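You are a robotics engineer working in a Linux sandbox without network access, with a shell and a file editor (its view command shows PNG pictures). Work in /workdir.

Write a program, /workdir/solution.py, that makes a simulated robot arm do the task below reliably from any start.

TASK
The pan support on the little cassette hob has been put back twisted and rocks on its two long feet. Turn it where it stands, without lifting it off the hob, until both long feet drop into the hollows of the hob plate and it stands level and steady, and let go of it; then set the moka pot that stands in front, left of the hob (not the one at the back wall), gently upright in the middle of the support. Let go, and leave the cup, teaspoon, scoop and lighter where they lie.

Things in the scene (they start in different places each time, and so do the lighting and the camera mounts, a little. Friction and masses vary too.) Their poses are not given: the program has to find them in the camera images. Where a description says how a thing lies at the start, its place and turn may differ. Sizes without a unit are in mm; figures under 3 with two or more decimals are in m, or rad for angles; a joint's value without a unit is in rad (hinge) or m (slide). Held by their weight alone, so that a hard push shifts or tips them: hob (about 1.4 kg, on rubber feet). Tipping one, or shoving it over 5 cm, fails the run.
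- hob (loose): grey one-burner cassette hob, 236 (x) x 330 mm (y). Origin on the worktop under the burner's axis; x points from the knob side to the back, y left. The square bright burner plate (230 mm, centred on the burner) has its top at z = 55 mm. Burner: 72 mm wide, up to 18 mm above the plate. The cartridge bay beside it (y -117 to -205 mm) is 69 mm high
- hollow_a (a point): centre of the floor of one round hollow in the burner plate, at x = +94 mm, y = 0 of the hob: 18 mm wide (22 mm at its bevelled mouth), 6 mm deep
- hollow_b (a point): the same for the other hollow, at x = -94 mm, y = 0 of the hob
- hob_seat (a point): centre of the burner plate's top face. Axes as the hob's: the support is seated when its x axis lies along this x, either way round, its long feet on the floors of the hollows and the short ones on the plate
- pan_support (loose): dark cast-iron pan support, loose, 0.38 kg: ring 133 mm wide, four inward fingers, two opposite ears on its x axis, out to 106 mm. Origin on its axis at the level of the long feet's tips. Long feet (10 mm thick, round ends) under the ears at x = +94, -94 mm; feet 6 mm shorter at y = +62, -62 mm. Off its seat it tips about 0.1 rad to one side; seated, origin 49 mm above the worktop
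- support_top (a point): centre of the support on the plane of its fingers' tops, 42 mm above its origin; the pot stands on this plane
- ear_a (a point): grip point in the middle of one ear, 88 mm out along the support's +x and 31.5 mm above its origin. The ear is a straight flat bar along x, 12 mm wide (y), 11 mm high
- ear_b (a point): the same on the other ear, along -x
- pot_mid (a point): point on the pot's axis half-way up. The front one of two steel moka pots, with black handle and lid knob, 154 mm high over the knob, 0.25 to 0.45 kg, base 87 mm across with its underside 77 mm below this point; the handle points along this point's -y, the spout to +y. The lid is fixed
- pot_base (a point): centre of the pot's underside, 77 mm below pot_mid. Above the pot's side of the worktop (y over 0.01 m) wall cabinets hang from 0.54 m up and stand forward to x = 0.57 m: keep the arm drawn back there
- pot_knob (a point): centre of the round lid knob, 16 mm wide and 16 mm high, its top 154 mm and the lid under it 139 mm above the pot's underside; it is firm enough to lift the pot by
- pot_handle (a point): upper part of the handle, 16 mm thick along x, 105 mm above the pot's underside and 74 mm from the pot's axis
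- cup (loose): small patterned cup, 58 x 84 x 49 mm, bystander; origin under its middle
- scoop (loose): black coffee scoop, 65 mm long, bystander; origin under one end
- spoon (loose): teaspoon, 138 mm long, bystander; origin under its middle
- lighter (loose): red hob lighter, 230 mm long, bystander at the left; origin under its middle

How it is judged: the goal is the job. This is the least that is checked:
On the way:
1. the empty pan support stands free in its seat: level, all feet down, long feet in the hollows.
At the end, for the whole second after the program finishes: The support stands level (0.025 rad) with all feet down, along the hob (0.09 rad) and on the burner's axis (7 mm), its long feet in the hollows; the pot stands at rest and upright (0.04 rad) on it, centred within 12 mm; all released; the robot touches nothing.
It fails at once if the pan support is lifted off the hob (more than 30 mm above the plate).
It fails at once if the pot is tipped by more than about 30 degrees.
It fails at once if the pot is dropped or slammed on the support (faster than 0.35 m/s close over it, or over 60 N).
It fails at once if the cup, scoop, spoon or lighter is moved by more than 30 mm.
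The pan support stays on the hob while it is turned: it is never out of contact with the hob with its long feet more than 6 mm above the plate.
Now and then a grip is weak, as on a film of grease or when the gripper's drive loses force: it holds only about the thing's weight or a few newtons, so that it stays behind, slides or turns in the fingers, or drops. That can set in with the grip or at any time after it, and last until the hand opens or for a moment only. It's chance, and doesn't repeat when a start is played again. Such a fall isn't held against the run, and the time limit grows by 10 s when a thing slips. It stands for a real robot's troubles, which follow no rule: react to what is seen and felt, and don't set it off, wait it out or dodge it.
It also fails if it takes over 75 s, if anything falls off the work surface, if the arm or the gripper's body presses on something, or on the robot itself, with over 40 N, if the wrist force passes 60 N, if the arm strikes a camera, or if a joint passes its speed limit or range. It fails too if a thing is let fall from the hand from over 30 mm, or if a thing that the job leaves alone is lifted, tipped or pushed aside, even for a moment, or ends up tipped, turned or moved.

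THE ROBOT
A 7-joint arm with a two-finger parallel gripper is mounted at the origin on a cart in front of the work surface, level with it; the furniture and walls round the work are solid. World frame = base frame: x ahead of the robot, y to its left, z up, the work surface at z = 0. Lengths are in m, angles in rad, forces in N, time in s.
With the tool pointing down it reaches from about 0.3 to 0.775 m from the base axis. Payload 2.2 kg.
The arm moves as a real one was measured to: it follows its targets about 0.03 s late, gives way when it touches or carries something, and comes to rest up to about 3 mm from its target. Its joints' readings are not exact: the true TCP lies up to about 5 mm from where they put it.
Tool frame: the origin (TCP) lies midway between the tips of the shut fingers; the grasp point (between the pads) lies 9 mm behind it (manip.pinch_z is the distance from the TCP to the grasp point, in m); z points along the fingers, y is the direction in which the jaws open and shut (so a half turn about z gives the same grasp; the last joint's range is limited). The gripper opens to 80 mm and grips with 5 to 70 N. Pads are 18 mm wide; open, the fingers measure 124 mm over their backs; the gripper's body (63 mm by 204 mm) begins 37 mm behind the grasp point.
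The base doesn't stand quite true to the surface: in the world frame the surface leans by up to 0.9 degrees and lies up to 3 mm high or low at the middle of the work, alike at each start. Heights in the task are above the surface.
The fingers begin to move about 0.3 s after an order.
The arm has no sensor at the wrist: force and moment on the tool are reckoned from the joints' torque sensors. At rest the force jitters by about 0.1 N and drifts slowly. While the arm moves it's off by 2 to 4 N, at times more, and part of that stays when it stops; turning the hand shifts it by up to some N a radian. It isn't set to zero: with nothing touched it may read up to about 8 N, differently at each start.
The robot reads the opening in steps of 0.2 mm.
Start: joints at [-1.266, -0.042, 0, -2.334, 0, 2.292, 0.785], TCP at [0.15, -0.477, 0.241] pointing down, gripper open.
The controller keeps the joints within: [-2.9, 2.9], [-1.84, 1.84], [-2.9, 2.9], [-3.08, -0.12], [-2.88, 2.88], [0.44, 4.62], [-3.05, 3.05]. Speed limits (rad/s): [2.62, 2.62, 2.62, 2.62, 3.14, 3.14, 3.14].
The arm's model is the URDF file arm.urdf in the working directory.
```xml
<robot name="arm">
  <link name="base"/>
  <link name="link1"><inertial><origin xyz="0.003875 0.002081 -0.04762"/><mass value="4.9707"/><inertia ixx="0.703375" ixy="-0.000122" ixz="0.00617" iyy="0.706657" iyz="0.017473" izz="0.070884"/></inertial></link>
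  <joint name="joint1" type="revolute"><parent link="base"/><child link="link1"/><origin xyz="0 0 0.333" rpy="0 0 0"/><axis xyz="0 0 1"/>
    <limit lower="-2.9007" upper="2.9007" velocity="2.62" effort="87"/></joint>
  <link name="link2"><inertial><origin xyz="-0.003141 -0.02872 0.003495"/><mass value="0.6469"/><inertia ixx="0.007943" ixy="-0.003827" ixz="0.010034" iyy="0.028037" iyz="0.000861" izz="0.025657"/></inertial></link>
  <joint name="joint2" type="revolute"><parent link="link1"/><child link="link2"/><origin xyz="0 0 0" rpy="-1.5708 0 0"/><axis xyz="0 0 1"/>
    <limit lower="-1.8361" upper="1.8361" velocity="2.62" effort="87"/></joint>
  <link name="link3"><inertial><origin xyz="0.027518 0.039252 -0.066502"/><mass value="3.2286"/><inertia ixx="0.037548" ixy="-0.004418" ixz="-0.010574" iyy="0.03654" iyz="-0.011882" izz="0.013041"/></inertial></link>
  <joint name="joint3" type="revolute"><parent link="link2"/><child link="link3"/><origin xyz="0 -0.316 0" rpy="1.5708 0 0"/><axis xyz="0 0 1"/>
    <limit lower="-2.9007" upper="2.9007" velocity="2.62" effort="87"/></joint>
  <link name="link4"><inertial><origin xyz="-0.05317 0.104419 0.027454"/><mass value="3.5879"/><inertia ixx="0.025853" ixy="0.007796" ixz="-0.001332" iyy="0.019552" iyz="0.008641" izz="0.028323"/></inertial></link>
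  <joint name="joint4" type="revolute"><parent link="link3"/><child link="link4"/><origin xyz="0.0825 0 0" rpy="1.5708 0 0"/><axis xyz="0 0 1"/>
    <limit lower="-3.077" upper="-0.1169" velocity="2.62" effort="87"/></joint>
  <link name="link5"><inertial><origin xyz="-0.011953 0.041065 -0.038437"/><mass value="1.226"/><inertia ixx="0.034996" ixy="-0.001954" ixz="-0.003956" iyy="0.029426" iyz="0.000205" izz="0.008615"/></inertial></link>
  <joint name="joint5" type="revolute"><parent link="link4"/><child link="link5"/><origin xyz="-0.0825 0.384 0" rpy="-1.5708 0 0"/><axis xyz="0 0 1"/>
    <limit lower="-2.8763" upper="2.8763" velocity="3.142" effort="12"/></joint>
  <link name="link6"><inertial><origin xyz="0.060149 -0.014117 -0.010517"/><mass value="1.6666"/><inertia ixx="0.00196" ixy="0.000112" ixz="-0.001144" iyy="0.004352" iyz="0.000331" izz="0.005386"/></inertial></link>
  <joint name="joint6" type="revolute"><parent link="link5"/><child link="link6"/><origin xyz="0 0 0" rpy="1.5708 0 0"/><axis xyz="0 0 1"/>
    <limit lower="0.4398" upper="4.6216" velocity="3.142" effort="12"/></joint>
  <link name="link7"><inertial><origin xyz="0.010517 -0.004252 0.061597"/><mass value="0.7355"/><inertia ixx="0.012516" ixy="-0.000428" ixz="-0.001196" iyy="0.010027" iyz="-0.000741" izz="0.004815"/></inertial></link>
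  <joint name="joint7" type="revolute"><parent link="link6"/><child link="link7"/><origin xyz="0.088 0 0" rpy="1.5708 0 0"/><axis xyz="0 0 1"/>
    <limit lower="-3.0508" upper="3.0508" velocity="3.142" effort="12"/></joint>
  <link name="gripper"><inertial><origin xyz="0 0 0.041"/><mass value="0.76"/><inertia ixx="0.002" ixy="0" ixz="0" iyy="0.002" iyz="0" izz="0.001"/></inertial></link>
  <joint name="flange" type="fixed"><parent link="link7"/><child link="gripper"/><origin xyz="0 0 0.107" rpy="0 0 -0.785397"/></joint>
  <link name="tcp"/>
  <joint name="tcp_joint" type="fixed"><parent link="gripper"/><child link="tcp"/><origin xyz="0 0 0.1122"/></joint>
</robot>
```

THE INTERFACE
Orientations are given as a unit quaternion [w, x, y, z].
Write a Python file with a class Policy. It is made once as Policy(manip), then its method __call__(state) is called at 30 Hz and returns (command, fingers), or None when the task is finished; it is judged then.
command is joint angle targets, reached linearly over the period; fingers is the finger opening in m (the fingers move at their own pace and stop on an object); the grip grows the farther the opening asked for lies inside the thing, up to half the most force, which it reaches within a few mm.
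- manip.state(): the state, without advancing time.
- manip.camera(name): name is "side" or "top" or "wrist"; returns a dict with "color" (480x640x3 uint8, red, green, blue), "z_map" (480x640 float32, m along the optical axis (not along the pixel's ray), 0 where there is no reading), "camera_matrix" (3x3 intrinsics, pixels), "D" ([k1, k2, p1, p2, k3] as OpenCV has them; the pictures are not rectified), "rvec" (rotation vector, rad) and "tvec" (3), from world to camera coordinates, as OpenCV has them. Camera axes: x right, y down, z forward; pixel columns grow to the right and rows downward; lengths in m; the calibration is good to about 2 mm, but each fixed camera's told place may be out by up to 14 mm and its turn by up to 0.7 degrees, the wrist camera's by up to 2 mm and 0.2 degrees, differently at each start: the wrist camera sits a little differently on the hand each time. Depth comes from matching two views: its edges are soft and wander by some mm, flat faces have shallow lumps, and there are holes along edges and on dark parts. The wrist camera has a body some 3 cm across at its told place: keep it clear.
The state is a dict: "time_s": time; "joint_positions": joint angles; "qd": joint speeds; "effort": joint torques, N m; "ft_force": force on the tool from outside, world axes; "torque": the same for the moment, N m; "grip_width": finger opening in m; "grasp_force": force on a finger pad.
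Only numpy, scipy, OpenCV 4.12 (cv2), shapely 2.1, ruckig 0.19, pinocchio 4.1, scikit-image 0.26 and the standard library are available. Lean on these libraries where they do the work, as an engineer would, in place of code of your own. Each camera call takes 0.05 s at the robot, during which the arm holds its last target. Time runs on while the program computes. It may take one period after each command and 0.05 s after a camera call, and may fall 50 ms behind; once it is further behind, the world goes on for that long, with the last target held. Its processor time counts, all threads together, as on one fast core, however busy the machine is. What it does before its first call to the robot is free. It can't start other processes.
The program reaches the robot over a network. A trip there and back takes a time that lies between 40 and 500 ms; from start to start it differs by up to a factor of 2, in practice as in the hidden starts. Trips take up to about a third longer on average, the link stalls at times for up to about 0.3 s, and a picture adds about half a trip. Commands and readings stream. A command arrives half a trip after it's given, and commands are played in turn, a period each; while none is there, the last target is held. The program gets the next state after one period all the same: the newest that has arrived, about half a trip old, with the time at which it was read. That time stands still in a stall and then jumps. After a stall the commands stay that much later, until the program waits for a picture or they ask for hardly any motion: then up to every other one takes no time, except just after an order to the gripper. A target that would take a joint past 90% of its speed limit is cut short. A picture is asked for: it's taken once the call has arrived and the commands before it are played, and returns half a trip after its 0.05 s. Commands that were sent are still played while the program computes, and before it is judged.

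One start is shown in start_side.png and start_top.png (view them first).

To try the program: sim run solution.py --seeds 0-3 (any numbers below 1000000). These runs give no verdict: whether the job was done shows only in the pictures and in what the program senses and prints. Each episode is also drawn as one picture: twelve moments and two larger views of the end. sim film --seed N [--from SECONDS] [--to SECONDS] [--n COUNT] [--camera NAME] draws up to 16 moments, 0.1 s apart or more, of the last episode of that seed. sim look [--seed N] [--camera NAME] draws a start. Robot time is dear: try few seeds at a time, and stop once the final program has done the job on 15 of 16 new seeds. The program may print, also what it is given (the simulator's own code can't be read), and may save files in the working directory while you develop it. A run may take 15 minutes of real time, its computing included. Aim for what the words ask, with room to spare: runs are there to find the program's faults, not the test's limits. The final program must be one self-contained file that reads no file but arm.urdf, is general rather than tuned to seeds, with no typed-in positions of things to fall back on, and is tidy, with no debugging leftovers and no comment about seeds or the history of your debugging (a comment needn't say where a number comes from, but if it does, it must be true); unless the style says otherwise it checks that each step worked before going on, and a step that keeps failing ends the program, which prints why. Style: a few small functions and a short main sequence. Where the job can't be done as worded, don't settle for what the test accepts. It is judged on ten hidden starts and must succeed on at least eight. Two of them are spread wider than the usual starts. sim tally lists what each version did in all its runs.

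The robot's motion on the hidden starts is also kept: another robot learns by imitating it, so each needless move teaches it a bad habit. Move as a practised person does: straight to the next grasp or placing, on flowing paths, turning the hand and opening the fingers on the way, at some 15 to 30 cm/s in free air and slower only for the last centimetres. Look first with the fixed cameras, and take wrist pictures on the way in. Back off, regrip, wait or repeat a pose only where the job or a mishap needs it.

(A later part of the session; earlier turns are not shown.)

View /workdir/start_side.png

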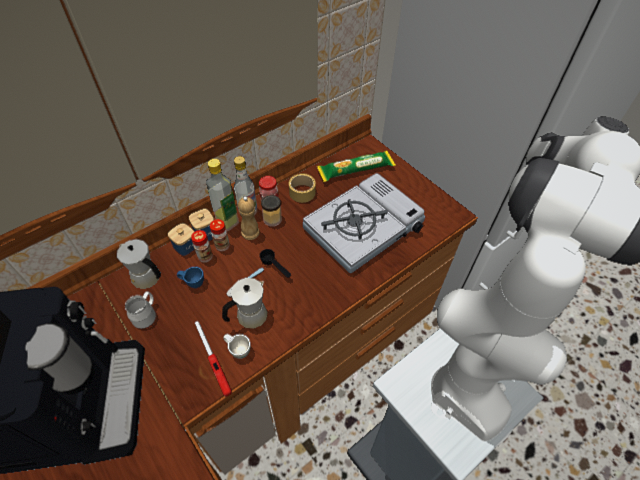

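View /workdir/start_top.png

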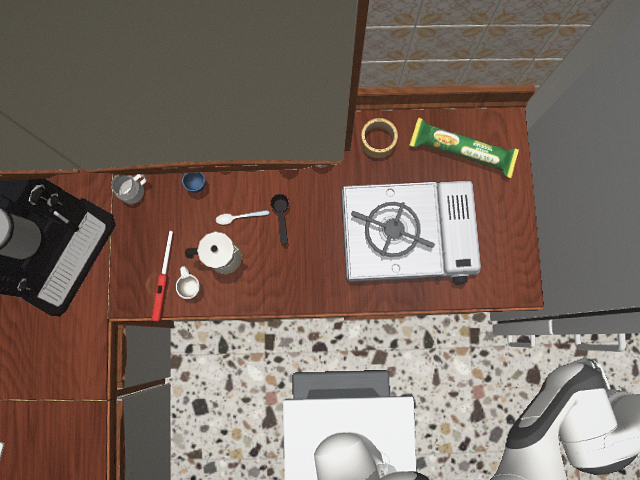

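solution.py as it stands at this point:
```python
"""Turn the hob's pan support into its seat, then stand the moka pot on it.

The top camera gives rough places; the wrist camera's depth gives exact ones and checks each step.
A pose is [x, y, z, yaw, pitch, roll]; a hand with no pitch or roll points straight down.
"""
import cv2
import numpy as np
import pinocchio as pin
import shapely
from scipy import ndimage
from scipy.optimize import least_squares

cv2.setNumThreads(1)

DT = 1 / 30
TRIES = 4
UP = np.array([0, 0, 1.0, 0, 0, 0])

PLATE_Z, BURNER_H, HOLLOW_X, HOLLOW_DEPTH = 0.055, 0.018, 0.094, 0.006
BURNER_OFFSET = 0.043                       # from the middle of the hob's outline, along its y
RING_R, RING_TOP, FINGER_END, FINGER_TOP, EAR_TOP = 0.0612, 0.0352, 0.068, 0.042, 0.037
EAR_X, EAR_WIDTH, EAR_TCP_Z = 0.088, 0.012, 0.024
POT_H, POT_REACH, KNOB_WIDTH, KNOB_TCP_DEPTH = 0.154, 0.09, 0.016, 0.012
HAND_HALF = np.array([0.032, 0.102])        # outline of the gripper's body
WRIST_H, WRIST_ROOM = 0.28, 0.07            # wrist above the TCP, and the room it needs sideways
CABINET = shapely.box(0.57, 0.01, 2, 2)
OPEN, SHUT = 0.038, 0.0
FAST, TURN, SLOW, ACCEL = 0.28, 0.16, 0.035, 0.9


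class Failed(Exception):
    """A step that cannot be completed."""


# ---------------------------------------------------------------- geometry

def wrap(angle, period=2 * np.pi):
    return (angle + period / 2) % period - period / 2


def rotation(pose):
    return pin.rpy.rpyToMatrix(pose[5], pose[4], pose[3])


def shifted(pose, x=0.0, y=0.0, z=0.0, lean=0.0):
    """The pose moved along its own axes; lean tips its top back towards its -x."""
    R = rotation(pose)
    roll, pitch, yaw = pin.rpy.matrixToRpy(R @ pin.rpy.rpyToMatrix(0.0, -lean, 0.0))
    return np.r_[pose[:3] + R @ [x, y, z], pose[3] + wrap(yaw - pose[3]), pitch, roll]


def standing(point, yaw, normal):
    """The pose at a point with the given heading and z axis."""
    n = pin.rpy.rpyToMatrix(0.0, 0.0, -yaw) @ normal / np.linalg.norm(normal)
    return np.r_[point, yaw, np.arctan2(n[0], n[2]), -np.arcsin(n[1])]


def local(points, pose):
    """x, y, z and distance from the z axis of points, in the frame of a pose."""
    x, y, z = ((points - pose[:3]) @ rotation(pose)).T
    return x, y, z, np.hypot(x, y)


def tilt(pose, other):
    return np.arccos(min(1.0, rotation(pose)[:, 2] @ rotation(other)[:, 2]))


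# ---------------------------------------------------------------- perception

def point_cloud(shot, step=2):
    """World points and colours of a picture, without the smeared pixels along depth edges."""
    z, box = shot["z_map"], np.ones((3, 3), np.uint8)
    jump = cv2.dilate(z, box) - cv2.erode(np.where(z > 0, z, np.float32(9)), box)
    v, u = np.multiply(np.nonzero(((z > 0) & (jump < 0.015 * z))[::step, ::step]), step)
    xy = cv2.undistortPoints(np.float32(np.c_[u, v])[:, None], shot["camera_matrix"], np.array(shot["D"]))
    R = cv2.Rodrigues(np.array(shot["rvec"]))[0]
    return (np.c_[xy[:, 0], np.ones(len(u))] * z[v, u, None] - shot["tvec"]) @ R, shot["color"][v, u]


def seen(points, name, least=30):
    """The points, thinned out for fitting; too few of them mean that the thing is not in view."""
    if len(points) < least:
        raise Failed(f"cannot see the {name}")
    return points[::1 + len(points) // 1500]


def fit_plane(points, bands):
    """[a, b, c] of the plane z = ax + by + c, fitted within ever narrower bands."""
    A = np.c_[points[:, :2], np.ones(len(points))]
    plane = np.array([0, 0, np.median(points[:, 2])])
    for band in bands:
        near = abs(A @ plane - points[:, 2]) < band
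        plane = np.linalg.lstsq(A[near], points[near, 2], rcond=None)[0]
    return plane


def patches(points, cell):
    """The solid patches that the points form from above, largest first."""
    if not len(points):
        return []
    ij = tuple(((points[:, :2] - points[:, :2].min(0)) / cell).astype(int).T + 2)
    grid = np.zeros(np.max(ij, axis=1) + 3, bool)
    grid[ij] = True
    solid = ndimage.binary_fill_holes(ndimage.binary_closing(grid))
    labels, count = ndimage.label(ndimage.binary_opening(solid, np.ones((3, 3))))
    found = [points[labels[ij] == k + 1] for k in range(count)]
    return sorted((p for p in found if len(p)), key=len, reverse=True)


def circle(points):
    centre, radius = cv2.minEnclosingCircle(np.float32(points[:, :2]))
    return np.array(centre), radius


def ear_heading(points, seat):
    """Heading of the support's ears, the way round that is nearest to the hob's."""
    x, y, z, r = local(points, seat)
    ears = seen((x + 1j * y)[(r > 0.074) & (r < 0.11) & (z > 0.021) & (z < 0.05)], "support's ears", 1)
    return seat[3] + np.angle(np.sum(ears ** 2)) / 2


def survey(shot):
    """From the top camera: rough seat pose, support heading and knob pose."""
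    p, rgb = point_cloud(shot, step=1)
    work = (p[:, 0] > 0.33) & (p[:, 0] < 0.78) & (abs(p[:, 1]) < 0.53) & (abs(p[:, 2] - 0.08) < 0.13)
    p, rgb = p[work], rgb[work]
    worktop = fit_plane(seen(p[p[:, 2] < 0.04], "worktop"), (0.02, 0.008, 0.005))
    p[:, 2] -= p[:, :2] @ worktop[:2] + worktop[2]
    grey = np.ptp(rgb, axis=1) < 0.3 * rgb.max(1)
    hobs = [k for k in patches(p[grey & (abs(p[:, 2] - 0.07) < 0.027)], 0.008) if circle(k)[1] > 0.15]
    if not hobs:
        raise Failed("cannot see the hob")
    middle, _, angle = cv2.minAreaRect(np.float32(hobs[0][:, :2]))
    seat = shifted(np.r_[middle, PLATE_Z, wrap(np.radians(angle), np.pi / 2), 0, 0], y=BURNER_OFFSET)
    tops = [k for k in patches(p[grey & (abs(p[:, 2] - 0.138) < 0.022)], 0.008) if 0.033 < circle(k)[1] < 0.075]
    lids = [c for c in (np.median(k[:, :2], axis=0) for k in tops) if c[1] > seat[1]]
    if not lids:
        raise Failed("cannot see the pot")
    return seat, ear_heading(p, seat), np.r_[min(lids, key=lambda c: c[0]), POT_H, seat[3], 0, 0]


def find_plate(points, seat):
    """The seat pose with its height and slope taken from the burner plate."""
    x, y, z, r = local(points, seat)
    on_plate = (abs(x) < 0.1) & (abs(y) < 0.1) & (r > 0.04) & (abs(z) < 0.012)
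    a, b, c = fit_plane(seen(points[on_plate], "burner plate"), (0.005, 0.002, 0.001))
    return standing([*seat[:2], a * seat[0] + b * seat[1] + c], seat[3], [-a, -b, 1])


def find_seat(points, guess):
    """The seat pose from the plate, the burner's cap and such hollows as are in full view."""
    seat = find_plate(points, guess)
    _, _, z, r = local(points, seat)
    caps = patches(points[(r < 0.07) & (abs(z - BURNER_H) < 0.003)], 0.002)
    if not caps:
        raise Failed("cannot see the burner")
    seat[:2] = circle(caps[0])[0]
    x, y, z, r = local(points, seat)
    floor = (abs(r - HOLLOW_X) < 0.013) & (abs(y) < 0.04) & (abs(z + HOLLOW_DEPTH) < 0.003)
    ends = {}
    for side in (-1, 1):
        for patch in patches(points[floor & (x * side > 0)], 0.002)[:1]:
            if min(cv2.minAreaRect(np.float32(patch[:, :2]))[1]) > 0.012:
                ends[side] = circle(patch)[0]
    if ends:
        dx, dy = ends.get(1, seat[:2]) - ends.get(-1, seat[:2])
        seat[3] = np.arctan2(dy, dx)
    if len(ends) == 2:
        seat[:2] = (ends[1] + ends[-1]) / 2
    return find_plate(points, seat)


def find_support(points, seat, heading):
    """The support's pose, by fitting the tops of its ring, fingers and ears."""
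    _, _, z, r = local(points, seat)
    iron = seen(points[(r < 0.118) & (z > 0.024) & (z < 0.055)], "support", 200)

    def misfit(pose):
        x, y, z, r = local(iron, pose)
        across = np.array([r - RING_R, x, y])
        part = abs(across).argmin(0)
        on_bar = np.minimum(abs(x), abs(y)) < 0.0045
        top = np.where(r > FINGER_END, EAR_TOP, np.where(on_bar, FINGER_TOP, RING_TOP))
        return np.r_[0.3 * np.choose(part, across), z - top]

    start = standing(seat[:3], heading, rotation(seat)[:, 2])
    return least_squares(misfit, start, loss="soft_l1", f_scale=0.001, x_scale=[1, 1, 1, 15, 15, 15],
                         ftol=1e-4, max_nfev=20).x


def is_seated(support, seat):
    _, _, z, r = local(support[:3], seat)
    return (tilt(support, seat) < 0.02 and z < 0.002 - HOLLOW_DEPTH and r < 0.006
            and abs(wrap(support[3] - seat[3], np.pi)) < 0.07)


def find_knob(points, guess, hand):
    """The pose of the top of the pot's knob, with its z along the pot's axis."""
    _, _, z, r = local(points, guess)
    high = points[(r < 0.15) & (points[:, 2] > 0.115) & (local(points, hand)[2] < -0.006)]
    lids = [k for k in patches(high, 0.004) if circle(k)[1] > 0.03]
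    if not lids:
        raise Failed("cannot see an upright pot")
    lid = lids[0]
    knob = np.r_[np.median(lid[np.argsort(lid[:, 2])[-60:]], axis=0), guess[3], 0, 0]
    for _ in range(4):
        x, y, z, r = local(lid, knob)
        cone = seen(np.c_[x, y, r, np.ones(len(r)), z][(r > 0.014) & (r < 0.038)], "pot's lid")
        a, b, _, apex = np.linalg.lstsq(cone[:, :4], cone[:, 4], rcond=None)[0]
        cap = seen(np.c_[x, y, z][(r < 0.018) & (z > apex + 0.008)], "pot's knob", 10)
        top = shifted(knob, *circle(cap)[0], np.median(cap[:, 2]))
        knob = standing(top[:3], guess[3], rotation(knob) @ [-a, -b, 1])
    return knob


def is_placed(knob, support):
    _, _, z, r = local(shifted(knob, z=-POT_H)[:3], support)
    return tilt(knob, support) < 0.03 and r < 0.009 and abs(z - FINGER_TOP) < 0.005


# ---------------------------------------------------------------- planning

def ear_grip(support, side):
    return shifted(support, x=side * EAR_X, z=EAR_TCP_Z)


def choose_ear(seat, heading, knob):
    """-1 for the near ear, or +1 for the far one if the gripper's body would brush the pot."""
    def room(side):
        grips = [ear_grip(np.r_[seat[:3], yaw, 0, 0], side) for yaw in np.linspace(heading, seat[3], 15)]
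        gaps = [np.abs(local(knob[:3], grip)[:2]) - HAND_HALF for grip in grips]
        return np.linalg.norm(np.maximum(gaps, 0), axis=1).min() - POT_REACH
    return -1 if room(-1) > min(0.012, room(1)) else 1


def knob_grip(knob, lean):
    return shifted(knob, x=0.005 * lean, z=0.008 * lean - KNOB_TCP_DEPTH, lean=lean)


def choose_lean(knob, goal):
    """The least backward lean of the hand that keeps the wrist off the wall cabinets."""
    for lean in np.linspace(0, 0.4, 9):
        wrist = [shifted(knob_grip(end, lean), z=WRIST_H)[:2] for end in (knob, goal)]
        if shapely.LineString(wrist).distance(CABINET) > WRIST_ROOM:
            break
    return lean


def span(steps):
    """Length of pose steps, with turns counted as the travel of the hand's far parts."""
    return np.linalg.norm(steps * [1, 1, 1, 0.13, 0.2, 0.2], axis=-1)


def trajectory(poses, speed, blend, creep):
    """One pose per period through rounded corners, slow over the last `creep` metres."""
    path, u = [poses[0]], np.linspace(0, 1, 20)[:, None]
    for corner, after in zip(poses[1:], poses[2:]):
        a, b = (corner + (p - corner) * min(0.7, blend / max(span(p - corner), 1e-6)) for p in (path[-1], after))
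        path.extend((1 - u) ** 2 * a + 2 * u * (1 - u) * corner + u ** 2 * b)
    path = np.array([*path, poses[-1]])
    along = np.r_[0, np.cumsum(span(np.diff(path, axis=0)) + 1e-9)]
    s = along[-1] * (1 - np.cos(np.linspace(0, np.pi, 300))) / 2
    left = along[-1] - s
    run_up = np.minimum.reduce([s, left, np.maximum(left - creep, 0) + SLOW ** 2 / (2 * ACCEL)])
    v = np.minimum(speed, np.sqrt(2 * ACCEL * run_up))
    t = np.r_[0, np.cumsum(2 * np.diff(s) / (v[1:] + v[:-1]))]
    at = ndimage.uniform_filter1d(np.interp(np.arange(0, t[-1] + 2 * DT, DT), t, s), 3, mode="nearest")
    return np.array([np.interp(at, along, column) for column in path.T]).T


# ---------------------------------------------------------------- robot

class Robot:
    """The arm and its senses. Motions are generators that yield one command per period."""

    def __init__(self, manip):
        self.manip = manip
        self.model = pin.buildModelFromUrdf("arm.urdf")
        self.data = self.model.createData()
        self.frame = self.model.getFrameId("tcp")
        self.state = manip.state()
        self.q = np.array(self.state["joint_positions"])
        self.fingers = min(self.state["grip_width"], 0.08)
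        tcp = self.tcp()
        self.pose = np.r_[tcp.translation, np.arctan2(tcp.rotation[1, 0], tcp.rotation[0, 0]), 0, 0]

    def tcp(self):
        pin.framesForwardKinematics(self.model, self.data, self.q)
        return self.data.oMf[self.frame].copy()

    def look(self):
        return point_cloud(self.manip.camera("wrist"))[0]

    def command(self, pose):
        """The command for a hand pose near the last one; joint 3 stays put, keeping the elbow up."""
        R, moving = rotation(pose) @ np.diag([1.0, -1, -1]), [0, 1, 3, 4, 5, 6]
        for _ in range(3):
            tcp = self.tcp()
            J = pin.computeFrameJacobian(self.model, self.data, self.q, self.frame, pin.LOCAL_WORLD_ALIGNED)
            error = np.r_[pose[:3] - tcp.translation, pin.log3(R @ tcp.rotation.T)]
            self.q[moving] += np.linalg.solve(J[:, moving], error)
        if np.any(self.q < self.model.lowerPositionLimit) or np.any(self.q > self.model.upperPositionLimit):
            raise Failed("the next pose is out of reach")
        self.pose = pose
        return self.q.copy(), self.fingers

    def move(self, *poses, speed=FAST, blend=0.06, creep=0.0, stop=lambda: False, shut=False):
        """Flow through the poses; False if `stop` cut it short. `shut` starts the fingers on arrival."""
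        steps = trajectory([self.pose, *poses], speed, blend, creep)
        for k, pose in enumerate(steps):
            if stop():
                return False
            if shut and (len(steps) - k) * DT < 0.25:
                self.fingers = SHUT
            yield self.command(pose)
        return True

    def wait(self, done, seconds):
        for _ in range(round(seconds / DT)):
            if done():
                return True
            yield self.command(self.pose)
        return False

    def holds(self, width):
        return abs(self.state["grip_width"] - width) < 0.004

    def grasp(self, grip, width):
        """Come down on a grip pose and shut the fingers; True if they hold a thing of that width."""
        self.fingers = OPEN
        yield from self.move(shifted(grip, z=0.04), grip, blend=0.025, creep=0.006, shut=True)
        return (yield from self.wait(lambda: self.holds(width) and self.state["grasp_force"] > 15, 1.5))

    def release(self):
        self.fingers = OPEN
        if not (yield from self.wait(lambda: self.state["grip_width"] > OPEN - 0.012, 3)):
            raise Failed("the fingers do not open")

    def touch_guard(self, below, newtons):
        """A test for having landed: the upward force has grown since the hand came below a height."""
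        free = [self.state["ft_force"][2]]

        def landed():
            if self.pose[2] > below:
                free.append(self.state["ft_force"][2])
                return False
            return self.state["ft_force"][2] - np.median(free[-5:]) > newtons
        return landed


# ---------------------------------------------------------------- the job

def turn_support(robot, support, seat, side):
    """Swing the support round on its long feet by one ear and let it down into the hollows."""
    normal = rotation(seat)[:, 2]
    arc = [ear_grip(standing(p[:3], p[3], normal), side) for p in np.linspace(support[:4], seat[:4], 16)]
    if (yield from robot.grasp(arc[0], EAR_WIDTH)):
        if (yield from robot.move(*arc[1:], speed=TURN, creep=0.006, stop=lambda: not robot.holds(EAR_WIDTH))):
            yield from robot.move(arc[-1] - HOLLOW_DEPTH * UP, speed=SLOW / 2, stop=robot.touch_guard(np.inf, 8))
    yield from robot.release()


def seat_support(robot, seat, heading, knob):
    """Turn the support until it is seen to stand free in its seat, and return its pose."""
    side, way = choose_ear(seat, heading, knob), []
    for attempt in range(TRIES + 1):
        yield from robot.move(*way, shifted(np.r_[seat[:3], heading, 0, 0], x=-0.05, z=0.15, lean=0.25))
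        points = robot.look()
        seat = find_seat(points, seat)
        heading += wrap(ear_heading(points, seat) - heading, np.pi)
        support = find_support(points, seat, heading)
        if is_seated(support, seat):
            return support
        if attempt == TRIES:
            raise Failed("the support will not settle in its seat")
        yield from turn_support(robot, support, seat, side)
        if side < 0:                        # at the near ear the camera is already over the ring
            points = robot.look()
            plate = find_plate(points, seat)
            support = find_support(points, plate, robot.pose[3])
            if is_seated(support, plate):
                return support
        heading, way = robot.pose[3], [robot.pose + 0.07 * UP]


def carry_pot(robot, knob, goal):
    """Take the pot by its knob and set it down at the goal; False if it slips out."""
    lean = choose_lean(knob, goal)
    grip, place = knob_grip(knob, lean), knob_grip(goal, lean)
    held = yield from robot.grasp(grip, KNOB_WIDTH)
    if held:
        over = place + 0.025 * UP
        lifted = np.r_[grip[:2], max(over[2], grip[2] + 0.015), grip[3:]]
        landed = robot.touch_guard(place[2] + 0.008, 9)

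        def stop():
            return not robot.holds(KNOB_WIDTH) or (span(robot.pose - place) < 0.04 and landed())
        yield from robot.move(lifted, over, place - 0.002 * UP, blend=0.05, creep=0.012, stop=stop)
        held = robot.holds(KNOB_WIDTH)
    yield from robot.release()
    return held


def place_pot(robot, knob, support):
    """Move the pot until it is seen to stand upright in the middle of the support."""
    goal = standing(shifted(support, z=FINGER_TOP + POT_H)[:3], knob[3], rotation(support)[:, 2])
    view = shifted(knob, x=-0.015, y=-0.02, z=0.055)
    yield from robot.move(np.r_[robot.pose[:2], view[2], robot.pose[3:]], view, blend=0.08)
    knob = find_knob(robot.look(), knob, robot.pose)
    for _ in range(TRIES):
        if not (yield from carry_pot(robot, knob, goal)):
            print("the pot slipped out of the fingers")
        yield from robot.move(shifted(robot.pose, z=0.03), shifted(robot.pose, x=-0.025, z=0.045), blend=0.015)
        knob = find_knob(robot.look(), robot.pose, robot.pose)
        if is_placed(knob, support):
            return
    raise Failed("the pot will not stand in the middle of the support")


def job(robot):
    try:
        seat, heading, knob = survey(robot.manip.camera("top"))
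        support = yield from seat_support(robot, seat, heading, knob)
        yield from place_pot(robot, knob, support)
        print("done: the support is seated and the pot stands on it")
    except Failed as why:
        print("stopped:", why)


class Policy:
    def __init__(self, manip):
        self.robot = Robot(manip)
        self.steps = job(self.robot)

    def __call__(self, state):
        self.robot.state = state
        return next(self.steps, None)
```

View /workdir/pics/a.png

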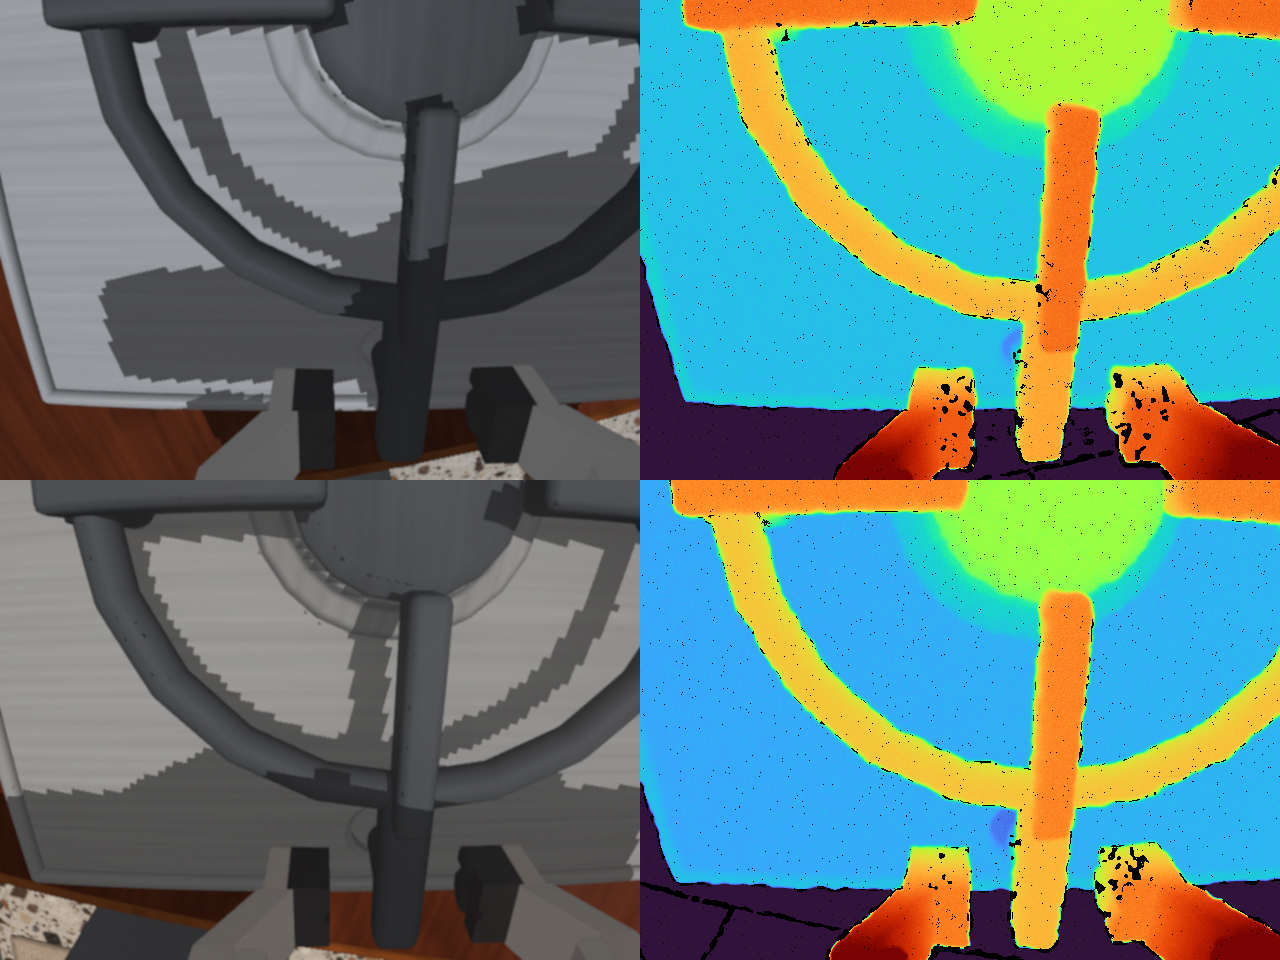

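```bash
cd /workdir; cat > dev/ed.py <<'E'
s=open('solution.py').read()
def rep(a,b):
    global s
    assert s.count(a)==1,a
    s=s.replace(a,b)
def between(a,b,new):
    global s
    i=s.index(a);j=s.index(b,i);s=s[:i]+new+s[j:]
rep("FAST, TURN, SLOW, ACCEL = 0.28, 0.16, 0.035, 0.9\n","FIRM = 15                                   # least pad force of a sound grip\nFAST, TURN, SLOW, ACCEL = 0.28, 0.18, 0.035, 1.5\nSMOOTH = 11                                 # periods of smoothing, about one swing of the arm's ringing\n")
rep("def find_knob(points, guess, hand):","def find_knob(points, guess):")
rep("""    _, _, z, r = local(points, guess)
    high = points[(r < 0.15) & (points[:, 2] > 0.115) & (local(points, hand)[2] < -0.006)]
""","""    high = points[(np.linalg.norm(points[:, :2] - guess[:2], axis=1) < 0.18) & (points[:, 2] > 0.115)]
""")
between("    at = ndimage.uniform_filter1d","\n\n# ------","""    at = np.interp(np.arange(-(SMOOTH // 2) * DT, t[-1] + (SMOOTH // 2 + 1) * DT, DT), t, s)
    steps = np.array([np.interp(at, along, column) for column in path.T]).T
    return ndimage.uniform_filter1d(steps, SMOOTH, axis=0, mode="nearest")[1:]
""")
between("    def look(self):","    def command",'''    def look(self):
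        """What the wrist camera sees, less the robot's own fingers."""
        points, _ = point_cloud(self.manip.camera("wrist"))
        x, y, z, _ = local(points, self.pose)
        return points[(abs(x) > 0.02) | (abs(y) > 0.07) | (z < -0.007)]

''')
between("    def move(self","    def wait",'''    def move(self, *poses, speed=FAST, blend=0.06, creep=0.0, stop=lambda: False, fingers=None):
        """Flow through the poses; False if `stop` cut it short. `fingers` start to move on arrival."""
        steps = trajectory([self.pose, *poses], speed, blend, creep)
        for k, pose in enumerate(steps):
            if stop():
                yield from self.brake(pose - self.pose)
                return False
            if fingers is not None and (len(steps) - k) * DT < 0.2:
                self.fingers, stop = fingers, lambda: False
            yield self.command(pose)
        return True

    def brake(self, step):
        for share in np.linspace(1, 0, int(span(step) / (ACCEL * DT ** 2)) + 2)[1:]:
            yield self.command(self.pose + share * step)

''')
between("    def holds(self","    def release",'''    def holds(self, width):
        return abs(self.state["grip_width"] - width) < 0.005

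    def firm(self, width):
        return self.holds(width) and self.state["grasp_force"] > FIRM

    def grasp(self, grip, width):
        """Come down on a grip pose and shut the fingers; True if they firmly hold a thing of that width."""
        self.fingers = OPEN
        yield from self.move(shifted(grip, z=0.05), grip, blend=0.02, creep=0.004, fingers=SHUT)
        return (yield from self.wait(lambda: self.firm(width), 1.5))

''')
between("    def touch_guard","\n\n# ------",'''    def touch_guard(self, end, newtons):
        """A test for a hard landing: the upward force has grown since the hand came near a pose."""
        free = [self.state["ft_force"][2]]

        def landed():
            if span(self.pose - end) > 0.02:
                free.append(self.state["ft_force"][2])
                return False
            return self.state["ft_force"][2] - np.median(free[-10:]) > newtons
        return landed
''')
between("    normal = rotation(seat)[:, 2]\n    arc","\n\ndef seat_support",'''    share = np.minimum(np.linspace(0, 1, 16)[:, None] * [2, 2, 2, 1], 1)        # centred by half-way
    arc = [ear_grip(standing(p[:3], p[3], rotation(seat)[:, 2]), side)
           for p in support[:4] + share * (seat - support)[:4]]
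    down = arc[-1] - HOLLOW_DEPTH * UP
    if (yield from robot.grasp(arc[0], EAR_WIDTH)):
        landed = robot.touch_guard(down, 10)
        yield from robot.move(*arc[1:], down, speed=TURN, blend=0.002, creep=0.014, fingers=OPEN,
                              stop=lambda: landed() or not robot.holds(EAR_WIDTH))
    yield from robot.release()
''')
between("def carry_pot","\n\ndef job",'''def carry_pot(robot, grip, place):
    """Carry the held pot to its place. If the grip fades as it lifts off, put it back down."""
    over = place + 0.03 * UP
    lifted = np.r_[grip[:2], max(over[2], grip[2] + 0.015), grip[3:]]
    landed = robot.touch_guard(place, 10)

    def fading():
        return not robot.firm(KNOB_WIDTH) and np.linalg.norm((robot.pose - grip)[:2]) < 0.03

    if (yield from robot.move(lifted, over, place - 0.002 * UP, blend=0.04, creep=0.012, fingers=OPEN,
                              stop=lambda: landed() or fading() or not robot.holds(KNOB_WIDTH))):
        return
    if not robot.firm(KNOB_WIDTH):
        print("the grip on the pot gave way")
    if robot.holds(KNOB_WIDTH) and not landed():
        yield from robot.move(np.r_[grip[:2], robot.pose[2], grip[3:]], grip, creep=0.008, fingers=OPEN,
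                              stop=lambda: not robot.holds(KNOB_WIDTH))


def place_pot(robot, knob, support):
    """Move the pot until it is seen to stand upright in the middle of the support."""
    goal = standing(shifted(support, z=FINGER_TOP + POT_H)[:3], knob[3], rotation(support)[:, 2])
    view = shifted(knob, x=-0.015, y=-0.02, z=0.06)
    yield from robot.move(np.r_[robot.pose[:2], view[2], robot.pose[3:]], view)
    knob = find_knob(robot.look(), knob)
    for _ in range(TRIES):
        lean = choose_lean(knob, goal)
        if (yield from robot.grasp(knob_grip(knob, lean), KNOB_WIDTH)):
            yield from carry_pot(robot, knob_grip(knob, lean), knob_grip(goal, lean))
        yield from robot.release()
        yield from robot.move(shifted(robot.pose, x=-0.015, z=0.045))
        knob = find_knob(robot.look(), robot.pose)
        if is_placed(knob, support):
            return
    raise Failed("the pot will not stand in the middle of the support")
''')
open('solution.py','w').write(s)
E
python dev/ed.py; rm data/r_*; cat solution.py dev/tail.py > dev/dbg.py; sim run dev/dbg.py --seeds 4-11 | grep -v -e drawn -e printed
```

```text
seed 4: ran (16.35 s)
  peaks (forces smoothed over 0.04 s; joint_speed as a share of its limit): {'wrist_N': 5.62, 'joint_speed': 0.42}
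    0.0 survey (array([ 538.9, -170.9,   55. , -256.3]), np.float64(0.63), array([443.6, 277.9])) (131ms)
    0.0 choose_ear -1 (0ms)
    2.5 find_seat [ 557.3 -170.7   56.3 -202.1   -5.2   -6.8] (19ms)
    2.5 is_seated False [ 0.7 -0.8 -0.5  1. ] yaw 0.857 tilt 0.092 (0ms)
    6.4 is_seated True [-1.   0.5 -6.6  1.1] yaw 0.004 tilt 0.004 (0ms)
    9.1 find_knob [ 450.7  277.9  147.2 -256.3   -3.3  -12.2] (11ms)
    9.1 choose_lean 0.1 (0ms)
    14.8 find_knob [ 555.9 -168.6  244.4 -256.1   -1.5   -8.8] (11ms)
    14.8 is_placed True [-0.4 -0.2 41.1  0.5] tilt 0.008 (0ms)
    done: the support is seated and the pot stands on it
    tag 59792
seed 5: ran (15.75 s)
  peaks (forces smoothed over 0.04 s; joint_speed as a share of its limit): {'wrist_N': 6.76, 'joint_speed': 0.44}
    0.0 survey (array([ 528.8, -115.7,   55. , -121.1]), np.float64(0.46), array([463. , 266.4])) (111ms)
    0.0 choose_ear -1 (4ms)
    2.5 find_seat [ 541.8 -108.9   57.4 -104.2   -5.1   -7.7] (19ms)
    2.5 is_seated False [-4.2 -1.4 -0.6  4.5] yaw 0.578 tilt 0.091 (4ms)
    6.3 is_seated True [-0.2 -0.2 -7.1  0.3] yaw 0.000 tilt 0.007 (0ms)
    8.7 find_knob [ 460.   268.4  148.8 -121.1  -16.2  -13.5] (15ms)
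    8.7 choose_lean 0.1 (0ms)
    14.3 find_knob [ 541.4 -108.3  244.9 -120.8  -11.5  -10.8] (11ms)
    14.3 is_placed True [ 1.5 -1.  41.6  1.8] tilt 0.014 (0ms)
    done: the support is seated and the pot stands on it
    tag 22460
seed 6: ran (16.17 s)
  peaks (forces smoothed over 0.04 s; joint_speed as a share of its limit): {'wrist_N': 6.89, 'joint_speed': 0.42}
    0.0 survey (array([ 513.5, -170.7,   55. ,  -81.9]), np.float64(1.1), array([469.4, 204.2])) (131ms)
    0.0 choose_ear -1 (3ms)
    2.5 find_seat [ 522.4 -163.    58.6  -53.9   -5.4   -6.1] (14ms)
    2.5 is_seated False [ 3.1  1.2 -0.4  3.3] yaw 1.197 tilt 0.093 (0ms)
    6.8 is_seated True [-0.6  0.1 -6.4  0.6] yaw 0.013 tilt 0.004 (4ms)
    9.1 find_knob [473.  210.2 150.9 -81.9   5.4 -12.8] (7ms)
    9.1 choose_lean 0.0 (0ms)
    14.6 find_knob [ 519.2 -161.7  246.6  -81.9   -9.6   -9.4] (11ms)
    14.6 is_placed True [-1.1 -0.6 40.7  1.2] tilt 0.006 (0ms)
    done: the support is seated and the pot stands on it
    tag 64295
seed 7: ran (16.52 s)
  peaks (forces smoothed over 0.04 s; joint_speed as a share of its limit): {'wrist_N': 9.45, 'joint_speed': 0.43}
    0.0 survey (array([ 550.8, -127.5,   55. , -150.4]), np.float64(-0.98), array([435.9, 275.3])) (113ms)
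    0.0 choose_ear -1 (3ms)
    2.6 find_seat [ 553.2 -125.4   57.8 -130.7   -1.9   -9.5] (19ms)
    2.6 is_seated False [-0.7  3.9 -0.5  4. ] yaw -0.861 tilt 0.094 (0ms)
    6.6 is_seated True [ 0.1  1.  -6.5  1. ] yaw -0.001 tilt 0.006 (0ms)
    9.1 find_knob [ 432.1  281.7  149.2 -150.4  -11.8  -10.4] (14ms)
    9.1 choose_lean 0.1 (0ms)
    14.9 find_knob [ 552.2 -122.9  246.  -149.9  -11.4   -8.2] (15ms)
    14.9 is_placed True [ 0.5 -0.1 41.   0.5] tilt 0.005 (0ms)
    done: the support is seated and the pot stands on it
    tag 35686
seed 8: ran (16.22 s)
  peaks (forces smoothed over 0.04 s; joint_speed as a share of its limit): {'wrist_N': 6.17, 'joint_speed': 0.43}
    0.0 survey (array([526.1, -33.6,  55. ,  71.9]), np.float64(1.46), array([460.7, 261.3])) (119ms)
    0.0 choose_ear -1 (0ms)
    3.0 find_seat [526.6 -24.4  56.3 153.4  -4.7  -8. ] (23ms)
    3.0 is_seated False [ 2.6 -0.9 -0.4  2.7] yaw 1.291 tilt 0.093 (0ms)
    7.3 is_seated True [-1.3  1.  -6.5  1.6] yaw 0.006 tilt 0.003 (0ms)
    9.4 find_knob [453.7 276.6 148.9  71.9 -24.6 -16.6] (11ms)
    9.4 choose_lean 0.1 (0ms)
    14.7 find_knob [527.5 -20.4 244.2  72.7   4.4 -15. ] (15ms)
    14.7 is_placed True [ 2.   0.3 41.   2. ] tilt 0.010 (2ms)
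    done: the support is seated and the pot stands on it
    tag 28443
seed 9: ran (15.09 s)
  peaks (forces smoothed over 0.04 s; joint_speed as a share of its limit): {'wrist_N': 6.82, 'joint_speed': 0.44}
    0.0 survey (array([ 508.4, -117.3,   55. ,   84.5]), np.float64(-0.52), array([463.1, 163.1])) (135ms)
    0.0 choose_ear -1 (0ms)
    2.5 find_seat [ 496.8 -121.6   57.6  144.4   -1.5  -14. ] (24ms)
    2.5 is_seated False [ 3.   4.4 -0.5  5.3] yaw -0.648 tilt 0.096 (0ms)
    6.2 is_seated True [-0.1  0.8 -6.8  0.8] yaw -0.003 tilt 0.004 (0ms)
    8.4 find_knob [450.8 160.6 151.2  84.5   3.1 -12.5] (11ms)
    8.4 choose_lean 0.0 (4ms)
    13.5 find_knob [ 495.3 -119.6  246.    84.5  -26.1  -17.3] (11ms)
    13.5 is_placed True [ 2.8 -1.6 41.3  3.2] tilt 0.027 (0ms)
    done: the support is seated and the pot stands on it
    tag 88858
seed 10: ran (16.95 s)
  peaks (forces smoothed over 0.04 s; joint_speed as a share of its limit): {'wrist_N': 6.97, 'joint_speed': 0.44}
    0.0 survey (array([ 517.1, -221.7,   55. , -231. ]), np.float64(-1.03), array([408.4, 289. ])) (131ms)
    0.0 choose_ear -1 (0ms)
    2.3 find_seat [ 520.1 -226.7   56.5 -177.6   -6.    -8.6] (19ms)
    2.3 is_seated False [ 0.5 -2.5 -0.4  2.5] yaw -0.806 tilt 0.094 (0ms)
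    6.3 is_seated True [-0.9  1.3 -6.6  1.6] yaw 0.004 tilt 0.002 (0ms)
    9.3 find_knob [ 409.7  296.   147.4 -231.    -3.1  -14.7] (11ms)
    9.3 choose_lean 0.0 (0ms)
    15.4 find_knob [ 516.  -222.1  245.3 -231.   -28.4   -6.6] (12ms)
    15.4 is_placed True [ 0.5  1.2 41.1  1.3] tilt 0.023 (0ms)
    done: the support is seated and the pot stands on it
    tag 10729
seed 11: ran (16.31 s)
  peaks (forces smoothed over 0.04 s; joint_speed as a share of its limit): {'wrist_N': 6.78, 'joint_speed': 0.43}
    0.0 survey (array([ 533.4, -182.8,   55. , -255.3]), np.float64(0.52), array([485. , 284.8])) (108ms)
    0.0 choose_ear -1 (0ms)
    2.4 find_seat [ 553.7 -180.7   57.  -226.5   -8.3   -7.6] (15ms)
    2.4 is_seated False [-3.3  3.7 -0.5  5. ] yaw 0.753 tilt 0.094 (4ms)
    6.2 is_seated True [-0.2  0.3 -6.5  0.3] yaw 0.015 tilt 0.004 (0ms)
    8.9 find_knob [ 501.4  291.9  148.4 -255.3   -0.3  -16.9] (7ms)
    8.9 choose_lean 0.15000000000000002 (0ms)
    14.8 find_knob [ 551.5 -178.9  245.1 -254.2   -1.1   -9.3] (11ms)
    14.8 is_placed True [-2.  -0.7 40.5  2.1] tilt 0.008 (0ms)
    done: the support is seated and the pot stands on it
    tag 90510
8 run
```

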